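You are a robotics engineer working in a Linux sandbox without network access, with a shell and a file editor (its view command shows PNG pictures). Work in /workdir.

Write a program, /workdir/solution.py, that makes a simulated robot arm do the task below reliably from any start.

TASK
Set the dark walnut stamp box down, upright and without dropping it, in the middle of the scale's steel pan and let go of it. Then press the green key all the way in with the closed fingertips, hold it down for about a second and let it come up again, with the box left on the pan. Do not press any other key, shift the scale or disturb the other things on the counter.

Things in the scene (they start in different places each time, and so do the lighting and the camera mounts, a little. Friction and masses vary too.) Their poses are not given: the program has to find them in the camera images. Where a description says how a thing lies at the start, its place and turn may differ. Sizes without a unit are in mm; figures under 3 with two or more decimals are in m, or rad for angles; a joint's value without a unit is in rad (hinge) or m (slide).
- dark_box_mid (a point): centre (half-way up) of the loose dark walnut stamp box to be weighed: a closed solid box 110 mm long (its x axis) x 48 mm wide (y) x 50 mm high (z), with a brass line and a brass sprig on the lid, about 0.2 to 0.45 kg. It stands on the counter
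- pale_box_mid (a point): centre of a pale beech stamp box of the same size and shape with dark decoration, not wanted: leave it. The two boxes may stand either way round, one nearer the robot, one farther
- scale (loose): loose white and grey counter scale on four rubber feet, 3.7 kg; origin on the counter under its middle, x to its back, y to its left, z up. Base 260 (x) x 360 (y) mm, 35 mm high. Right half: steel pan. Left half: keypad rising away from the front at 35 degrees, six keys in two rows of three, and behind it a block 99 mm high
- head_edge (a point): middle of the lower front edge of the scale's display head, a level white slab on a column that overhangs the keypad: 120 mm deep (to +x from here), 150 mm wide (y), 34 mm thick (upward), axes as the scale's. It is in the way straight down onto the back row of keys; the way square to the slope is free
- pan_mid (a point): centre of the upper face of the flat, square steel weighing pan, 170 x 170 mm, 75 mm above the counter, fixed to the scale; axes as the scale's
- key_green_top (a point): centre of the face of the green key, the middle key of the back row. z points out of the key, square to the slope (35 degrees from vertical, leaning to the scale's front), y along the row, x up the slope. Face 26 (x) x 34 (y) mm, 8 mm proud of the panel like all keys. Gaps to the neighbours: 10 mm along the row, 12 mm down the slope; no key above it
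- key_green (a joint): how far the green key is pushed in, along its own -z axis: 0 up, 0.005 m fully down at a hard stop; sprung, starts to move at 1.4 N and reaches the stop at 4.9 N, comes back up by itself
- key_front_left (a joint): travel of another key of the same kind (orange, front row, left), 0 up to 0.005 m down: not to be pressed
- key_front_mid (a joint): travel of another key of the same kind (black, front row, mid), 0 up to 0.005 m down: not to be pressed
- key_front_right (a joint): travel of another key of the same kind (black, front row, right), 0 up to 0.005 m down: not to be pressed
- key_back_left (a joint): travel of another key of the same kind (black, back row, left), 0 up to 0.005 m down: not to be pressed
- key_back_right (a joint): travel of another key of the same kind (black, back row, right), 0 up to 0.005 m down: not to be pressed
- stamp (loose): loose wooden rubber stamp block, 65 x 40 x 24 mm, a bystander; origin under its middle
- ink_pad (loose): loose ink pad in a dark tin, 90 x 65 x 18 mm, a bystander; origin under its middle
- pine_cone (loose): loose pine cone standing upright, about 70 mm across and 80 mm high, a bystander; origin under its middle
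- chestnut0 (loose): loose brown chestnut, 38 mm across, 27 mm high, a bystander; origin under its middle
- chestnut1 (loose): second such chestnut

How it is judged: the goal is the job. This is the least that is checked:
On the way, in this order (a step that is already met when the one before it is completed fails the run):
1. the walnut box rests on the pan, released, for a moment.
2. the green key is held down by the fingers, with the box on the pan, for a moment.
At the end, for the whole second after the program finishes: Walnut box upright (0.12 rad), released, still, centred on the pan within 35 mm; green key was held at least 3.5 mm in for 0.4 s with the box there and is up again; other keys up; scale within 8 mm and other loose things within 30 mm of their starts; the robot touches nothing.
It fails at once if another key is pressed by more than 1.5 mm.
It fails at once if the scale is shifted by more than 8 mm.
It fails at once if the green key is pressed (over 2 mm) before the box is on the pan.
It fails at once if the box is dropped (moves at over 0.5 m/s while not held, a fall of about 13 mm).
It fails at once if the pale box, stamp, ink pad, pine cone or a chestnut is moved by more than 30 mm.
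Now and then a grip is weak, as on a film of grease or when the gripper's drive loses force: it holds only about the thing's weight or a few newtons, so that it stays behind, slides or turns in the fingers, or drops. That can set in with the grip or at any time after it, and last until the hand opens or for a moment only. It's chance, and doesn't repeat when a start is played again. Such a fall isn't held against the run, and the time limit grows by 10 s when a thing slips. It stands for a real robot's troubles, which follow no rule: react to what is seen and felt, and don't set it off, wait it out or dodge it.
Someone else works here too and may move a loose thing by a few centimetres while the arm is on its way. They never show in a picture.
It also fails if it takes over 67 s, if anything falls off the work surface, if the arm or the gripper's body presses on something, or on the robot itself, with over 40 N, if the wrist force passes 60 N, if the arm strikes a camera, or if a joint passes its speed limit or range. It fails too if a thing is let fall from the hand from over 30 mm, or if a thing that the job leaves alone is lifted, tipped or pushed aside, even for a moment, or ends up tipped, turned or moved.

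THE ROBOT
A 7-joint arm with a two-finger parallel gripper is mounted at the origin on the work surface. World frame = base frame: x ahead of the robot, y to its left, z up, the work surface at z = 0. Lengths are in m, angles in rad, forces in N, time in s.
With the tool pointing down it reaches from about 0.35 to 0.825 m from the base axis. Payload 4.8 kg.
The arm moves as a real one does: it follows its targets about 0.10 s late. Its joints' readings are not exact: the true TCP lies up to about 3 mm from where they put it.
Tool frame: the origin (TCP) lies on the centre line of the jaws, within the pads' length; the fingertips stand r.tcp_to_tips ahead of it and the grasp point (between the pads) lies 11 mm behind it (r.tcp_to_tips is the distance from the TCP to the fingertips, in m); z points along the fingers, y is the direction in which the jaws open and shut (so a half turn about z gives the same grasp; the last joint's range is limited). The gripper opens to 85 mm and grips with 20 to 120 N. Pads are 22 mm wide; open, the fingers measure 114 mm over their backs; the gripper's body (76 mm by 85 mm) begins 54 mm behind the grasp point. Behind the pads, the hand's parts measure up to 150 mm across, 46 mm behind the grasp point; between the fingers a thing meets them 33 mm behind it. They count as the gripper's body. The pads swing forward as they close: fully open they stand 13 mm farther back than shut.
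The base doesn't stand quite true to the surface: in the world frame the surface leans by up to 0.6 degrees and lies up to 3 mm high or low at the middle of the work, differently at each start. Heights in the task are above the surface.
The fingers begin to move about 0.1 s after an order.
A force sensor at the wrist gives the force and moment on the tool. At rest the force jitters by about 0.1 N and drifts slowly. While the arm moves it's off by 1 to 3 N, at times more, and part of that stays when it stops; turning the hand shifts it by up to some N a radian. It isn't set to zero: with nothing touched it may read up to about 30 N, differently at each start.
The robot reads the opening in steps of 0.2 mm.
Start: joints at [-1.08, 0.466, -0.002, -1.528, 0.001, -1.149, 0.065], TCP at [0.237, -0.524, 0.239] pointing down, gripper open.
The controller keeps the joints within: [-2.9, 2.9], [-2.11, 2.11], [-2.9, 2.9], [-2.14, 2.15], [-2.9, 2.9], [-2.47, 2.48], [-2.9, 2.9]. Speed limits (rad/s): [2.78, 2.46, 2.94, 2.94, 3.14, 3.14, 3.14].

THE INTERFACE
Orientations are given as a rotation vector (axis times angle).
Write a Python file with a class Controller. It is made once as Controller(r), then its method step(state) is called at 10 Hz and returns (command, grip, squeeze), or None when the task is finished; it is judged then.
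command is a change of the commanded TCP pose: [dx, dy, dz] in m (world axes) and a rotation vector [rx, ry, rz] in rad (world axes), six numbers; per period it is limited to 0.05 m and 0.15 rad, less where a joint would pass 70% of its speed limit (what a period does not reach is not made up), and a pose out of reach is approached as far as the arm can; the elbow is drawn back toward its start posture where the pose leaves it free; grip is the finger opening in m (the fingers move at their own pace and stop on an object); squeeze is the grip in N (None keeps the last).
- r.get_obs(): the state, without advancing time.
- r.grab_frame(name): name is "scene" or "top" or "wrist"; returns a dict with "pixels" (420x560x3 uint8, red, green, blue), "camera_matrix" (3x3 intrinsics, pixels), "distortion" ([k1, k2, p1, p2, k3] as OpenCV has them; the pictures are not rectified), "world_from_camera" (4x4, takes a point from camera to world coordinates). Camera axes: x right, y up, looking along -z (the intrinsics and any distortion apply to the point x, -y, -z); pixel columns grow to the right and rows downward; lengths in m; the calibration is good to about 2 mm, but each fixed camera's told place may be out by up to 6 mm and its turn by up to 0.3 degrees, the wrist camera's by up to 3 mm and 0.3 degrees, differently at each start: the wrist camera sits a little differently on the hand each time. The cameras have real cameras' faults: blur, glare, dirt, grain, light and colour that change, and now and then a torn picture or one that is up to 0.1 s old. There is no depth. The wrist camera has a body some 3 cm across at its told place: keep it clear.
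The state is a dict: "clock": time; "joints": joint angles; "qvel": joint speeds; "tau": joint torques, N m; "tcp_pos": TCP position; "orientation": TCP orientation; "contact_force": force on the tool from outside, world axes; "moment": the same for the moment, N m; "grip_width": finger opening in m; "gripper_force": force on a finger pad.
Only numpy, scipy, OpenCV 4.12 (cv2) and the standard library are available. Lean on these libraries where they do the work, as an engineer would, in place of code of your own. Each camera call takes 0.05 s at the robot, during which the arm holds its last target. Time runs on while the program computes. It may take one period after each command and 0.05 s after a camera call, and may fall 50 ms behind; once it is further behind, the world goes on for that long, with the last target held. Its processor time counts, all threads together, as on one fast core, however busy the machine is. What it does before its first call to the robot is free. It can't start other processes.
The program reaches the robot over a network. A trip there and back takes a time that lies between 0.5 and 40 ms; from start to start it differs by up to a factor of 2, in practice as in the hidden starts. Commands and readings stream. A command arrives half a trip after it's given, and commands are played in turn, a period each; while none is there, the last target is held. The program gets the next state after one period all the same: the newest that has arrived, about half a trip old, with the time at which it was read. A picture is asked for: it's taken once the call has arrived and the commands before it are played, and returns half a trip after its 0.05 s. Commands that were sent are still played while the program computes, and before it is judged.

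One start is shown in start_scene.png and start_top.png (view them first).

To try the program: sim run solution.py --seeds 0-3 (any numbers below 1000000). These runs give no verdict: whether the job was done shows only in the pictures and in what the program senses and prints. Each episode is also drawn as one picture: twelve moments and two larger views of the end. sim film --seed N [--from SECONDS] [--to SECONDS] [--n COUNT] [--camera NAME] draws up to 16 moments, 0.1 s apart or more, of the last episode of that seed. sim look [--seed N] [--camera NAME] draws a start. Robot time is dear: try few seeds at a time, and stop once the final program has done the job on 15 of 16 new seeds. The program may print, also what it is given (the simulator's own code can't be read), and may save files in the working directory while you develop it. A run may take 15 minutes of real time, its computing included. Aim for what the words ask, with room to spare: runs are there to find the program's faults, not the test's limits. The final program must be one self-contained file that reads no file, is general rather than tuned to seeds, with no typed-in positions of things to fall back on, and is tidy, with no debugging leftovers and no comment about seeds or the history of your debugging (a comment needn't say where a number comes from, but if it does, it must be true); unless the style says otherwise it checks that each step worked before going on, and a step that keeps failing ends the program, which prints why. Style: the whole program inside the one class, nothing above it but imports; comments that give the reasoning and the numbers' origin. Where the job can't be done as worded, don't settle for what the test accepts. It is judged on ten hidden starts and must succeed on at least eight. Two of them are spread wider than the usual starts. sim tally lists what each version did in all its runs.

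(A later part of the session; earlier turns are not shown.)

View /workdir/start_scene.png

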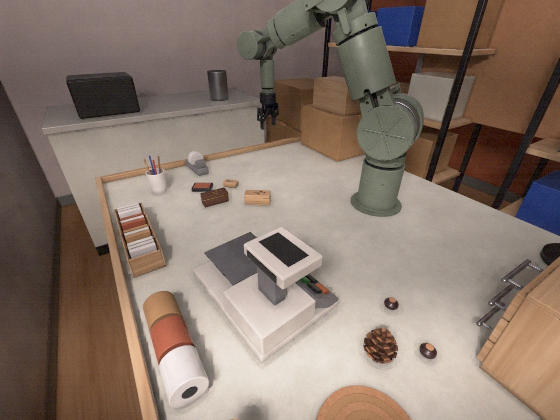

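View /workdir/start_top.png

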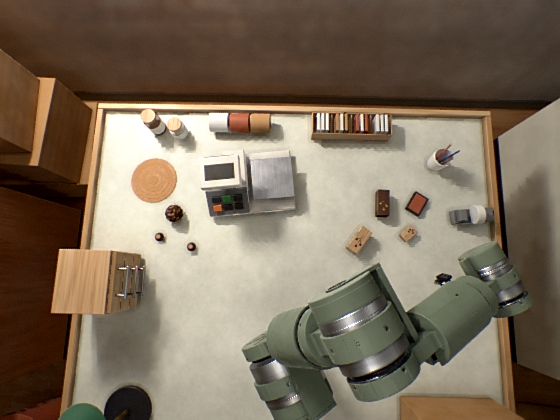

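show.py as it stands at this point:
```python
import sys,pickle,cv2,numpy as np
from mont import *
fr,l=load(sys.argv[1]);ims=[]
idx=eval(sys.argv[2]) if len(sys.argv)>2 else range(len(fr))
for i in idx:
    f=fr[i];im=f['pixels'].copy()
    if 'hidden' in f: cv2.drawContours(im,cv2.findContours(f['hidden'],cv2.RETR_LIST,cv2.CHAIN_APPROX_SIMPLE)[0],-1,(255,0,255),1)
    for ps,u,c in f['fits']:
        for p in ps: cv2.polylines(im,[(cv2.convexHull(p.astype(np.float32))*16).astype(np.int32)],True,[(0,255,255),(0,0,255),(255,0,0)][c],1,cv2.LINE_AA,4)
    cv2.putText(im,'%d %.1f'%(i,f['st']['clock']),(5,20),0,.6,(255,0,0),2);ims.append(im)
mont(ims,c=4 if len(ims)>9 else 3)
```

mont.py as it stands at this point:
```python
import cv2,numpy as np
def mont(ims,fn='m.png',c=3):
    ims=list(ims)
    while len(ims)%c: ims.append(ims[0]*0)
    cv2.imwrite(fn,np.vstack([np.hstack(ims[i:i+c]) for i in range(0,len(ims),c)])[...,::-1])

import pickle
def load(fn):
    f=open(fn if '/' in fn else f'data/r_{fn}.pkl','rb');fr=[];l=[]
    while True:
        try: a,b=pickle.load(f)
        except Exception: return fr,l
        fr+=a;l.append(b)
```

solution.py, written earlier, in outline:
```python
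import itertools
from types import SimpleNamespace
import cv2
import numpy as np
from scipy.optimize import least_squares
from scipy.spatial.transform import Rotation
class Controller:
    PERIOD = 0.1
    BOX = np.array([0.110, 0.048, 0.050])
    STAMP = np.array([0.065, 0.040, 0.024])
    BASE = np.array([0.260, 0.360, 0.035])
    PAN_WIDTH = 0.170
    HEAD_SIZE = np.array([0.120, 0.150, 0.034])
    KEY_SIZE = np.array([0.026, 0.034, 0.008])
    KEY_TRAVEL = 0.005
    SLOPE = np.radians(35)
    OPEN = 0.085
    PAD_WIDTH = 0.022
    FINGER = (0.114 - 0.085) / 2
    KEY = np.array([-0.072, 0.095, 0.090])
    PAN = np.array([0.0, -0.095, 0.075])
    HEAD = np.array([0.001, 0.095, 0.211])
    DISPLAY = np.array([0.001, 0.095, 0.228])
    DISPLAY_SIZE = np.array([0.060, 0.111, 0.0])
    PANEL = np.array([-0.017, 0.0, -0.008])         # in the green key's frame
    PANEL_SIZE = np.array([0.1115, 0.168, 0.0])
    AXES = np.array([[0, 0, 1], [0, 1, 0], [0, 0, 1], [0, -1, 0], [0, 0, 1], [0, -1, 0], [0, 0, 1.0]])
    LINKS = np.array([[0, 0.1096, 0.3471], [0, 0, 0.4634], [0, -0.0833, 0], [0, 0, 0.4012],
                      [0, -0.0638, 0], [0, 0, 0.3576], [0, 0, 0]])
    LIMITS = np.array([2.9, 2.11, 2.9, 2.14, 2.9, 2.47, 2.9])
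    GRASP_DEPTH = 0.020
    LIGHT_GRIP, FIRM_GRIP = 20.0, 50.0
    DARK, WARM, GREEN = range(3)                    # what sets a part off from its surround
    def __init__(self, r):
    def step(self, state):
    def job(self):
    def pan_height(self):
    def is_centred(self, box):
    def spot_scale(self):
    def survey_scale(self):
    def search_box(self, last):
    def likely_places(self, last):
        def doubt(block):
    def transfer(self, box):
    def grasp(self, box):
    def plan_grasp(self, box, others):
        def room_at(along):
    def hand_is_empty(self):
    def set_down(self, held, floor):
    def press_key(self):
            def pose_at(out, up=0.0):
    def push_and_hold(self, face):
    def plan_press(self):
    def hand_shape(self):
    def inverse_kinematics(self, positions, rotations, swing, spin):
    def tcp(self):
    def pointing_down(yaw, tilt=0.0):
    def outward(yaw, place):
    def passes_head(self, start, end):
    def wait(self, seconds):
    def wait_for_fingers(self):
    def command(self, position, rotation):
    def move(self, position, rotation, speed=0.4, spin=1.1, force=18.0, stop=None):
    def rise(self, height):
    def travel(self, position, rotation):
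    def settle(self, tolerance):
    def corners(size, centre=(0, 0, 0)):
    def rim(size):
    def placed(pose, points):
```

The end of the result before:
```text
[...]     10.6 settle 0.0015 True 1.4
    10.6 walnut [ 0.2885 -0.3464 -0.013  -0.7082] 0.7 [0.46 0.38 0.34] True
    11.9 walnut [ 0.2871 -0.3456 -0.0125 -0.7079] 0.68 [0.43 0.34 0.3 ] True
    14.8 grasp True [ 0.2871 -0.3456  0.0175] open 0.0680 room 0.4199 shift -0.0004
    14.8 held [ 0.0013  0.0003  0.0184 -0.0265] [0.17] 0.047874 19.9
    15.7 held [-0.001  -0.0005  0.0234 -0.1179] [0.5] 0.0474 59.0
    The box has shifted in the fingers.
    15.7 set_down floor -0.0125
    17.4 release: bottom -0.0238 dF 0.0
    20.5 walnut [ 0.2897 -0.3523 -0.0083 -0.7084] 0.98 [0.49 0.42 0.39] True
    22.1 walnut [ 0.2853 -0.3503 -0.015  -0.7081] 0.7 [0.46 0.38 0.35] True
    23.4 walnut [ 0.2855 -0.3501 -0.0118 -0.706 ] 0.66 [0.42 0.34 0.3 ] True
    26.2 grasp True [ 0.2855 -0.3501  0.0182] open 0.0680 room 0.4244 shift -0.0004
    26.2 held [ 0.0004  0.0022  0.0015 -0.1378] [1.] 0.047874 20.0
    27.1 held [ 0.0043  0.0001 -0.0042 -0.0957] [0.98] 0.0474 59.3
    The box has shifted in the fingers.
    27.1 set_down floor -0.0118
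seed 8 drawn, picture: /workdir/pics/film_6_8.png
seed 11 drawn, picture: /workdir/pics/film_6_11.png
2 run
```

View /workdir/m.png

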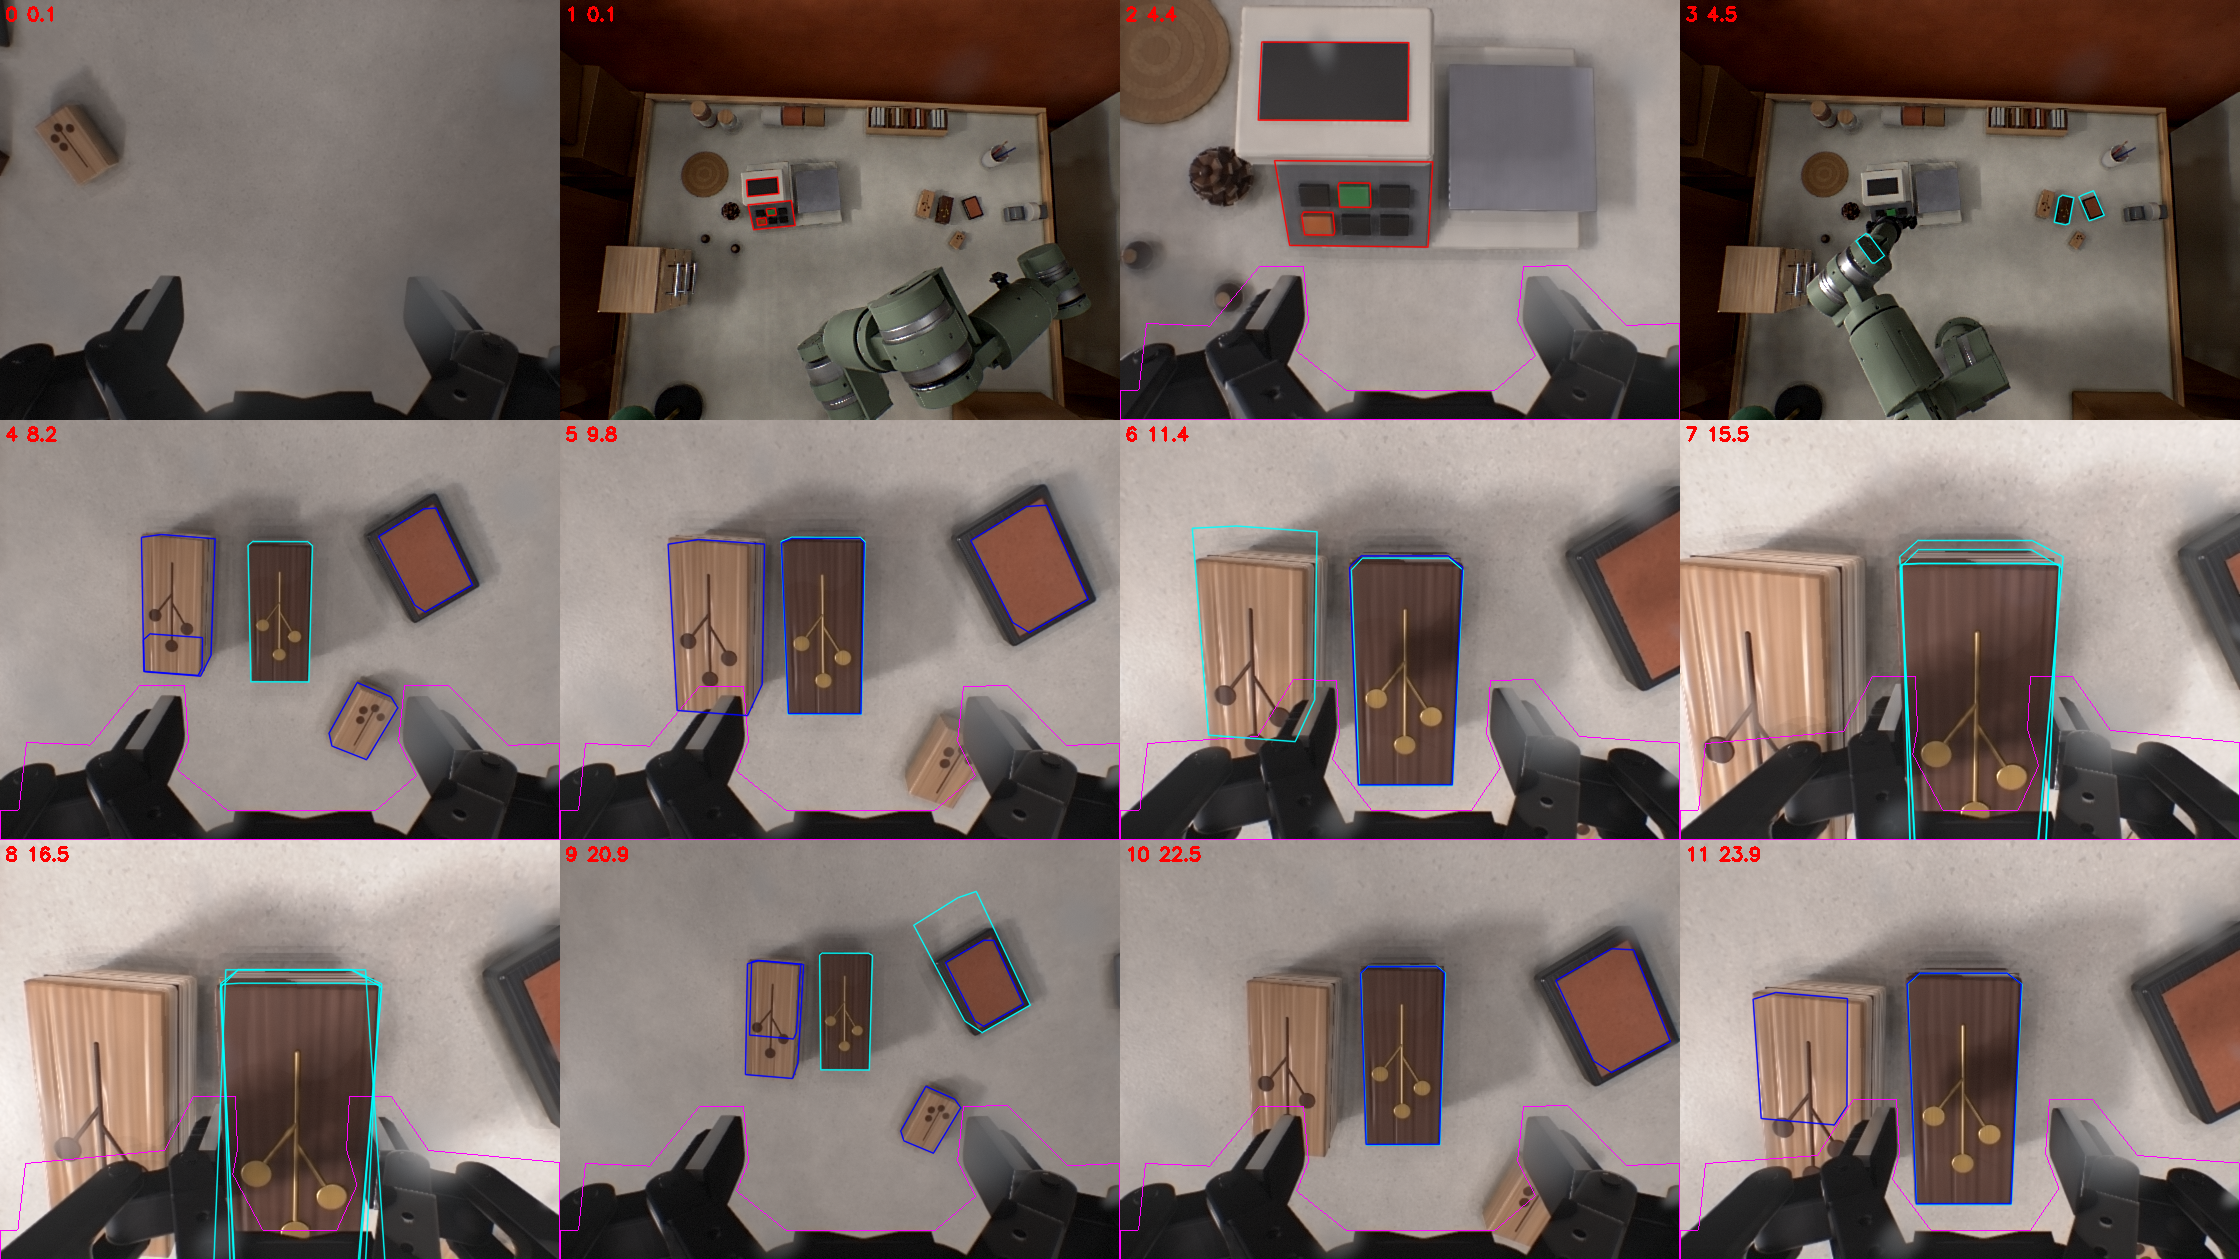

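```bash
cd /workdir; python3 show.py 214491916; cat > rp.py <<'E'
from mont import *
from solution import *
import time
np.set_printoptions(precision=4,suppress=True,linewidth=170)
class Rb:
    tcp_to_tips=.008
    def grab_frame(s,n): return s.f
    def get_obs(s): return s.f['st']
r=Rb();C=Controller(r)
def view(f):
    r.f=f;C.state=f['st'];return C.look(f['name'])
E
cat > t4.py <<'E'
from rp import *
ims=[]
for fn,i,p in (('214491963',6,[0.5590,-0.3987,-0.004,-0.2066]),('214491963',5,[0.5604,-0.399,-0.0035,-0.2063]),('214389609',6,[0.5592,-0.2602,-0.0012,0.0962]),('214389609',5,[0.5592,-0.26,-0.003,0.0948])):
    fr,l=load(fn);C.camera_shift=.0013 if fn[-1]=='3' else -.0008;v=view(fr[i])
    g=C.plane(np.arange(-70,70.1,.2)*1e-3,np.arange(-40,40.1,.2)*1e-3,.05)
    t=C.sample(v.rgb,C.project(v,C.placed(np.array(p),g)));ims.append(np.clip(t*220,0,255).astype(np.uint8))
    m=((t[...,1]-t[...,2])>.17).astype(np.uint8);m=cv2.morphologyEx(m,cv2.MORPH_OPEN,cv2.getStructuringElement(2,(25,25)))
    n,_,st,c=cv2.connectedComponentsWithStats(m);print((c[1:,::-1]*.2-[70,40]).round(1).tolist(),np.sqrt(st[1:,4]/np.pi)*.2)
    cv2.rectangle(ims[-1],(80,75),(320,625),(0,255,0),1)
mont(ims,'n.png',4)
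E
python3 t4.py
```

View /workdir/m.png

View /workdir/n.png

```text
[[-31.0, 0.4], [-15.6, -12.1], [-6.1, 13.6]] [5.1942 5.2697 5.0538]
[[-30.8, 0.6], [-15.5, -11.6], [-6.3, 13.7]] [4.8899 4.8547 4.3905]
[[-31.9, 0.1], [-16.8, -12.1], [-7.6, 13.7]] [5.4397 5.3749 5.0977]
[[-31.8, 0.3], [-16.5, -11.8], [-7.3, 13.5]] [5.369  5.3381 5.2382]
```

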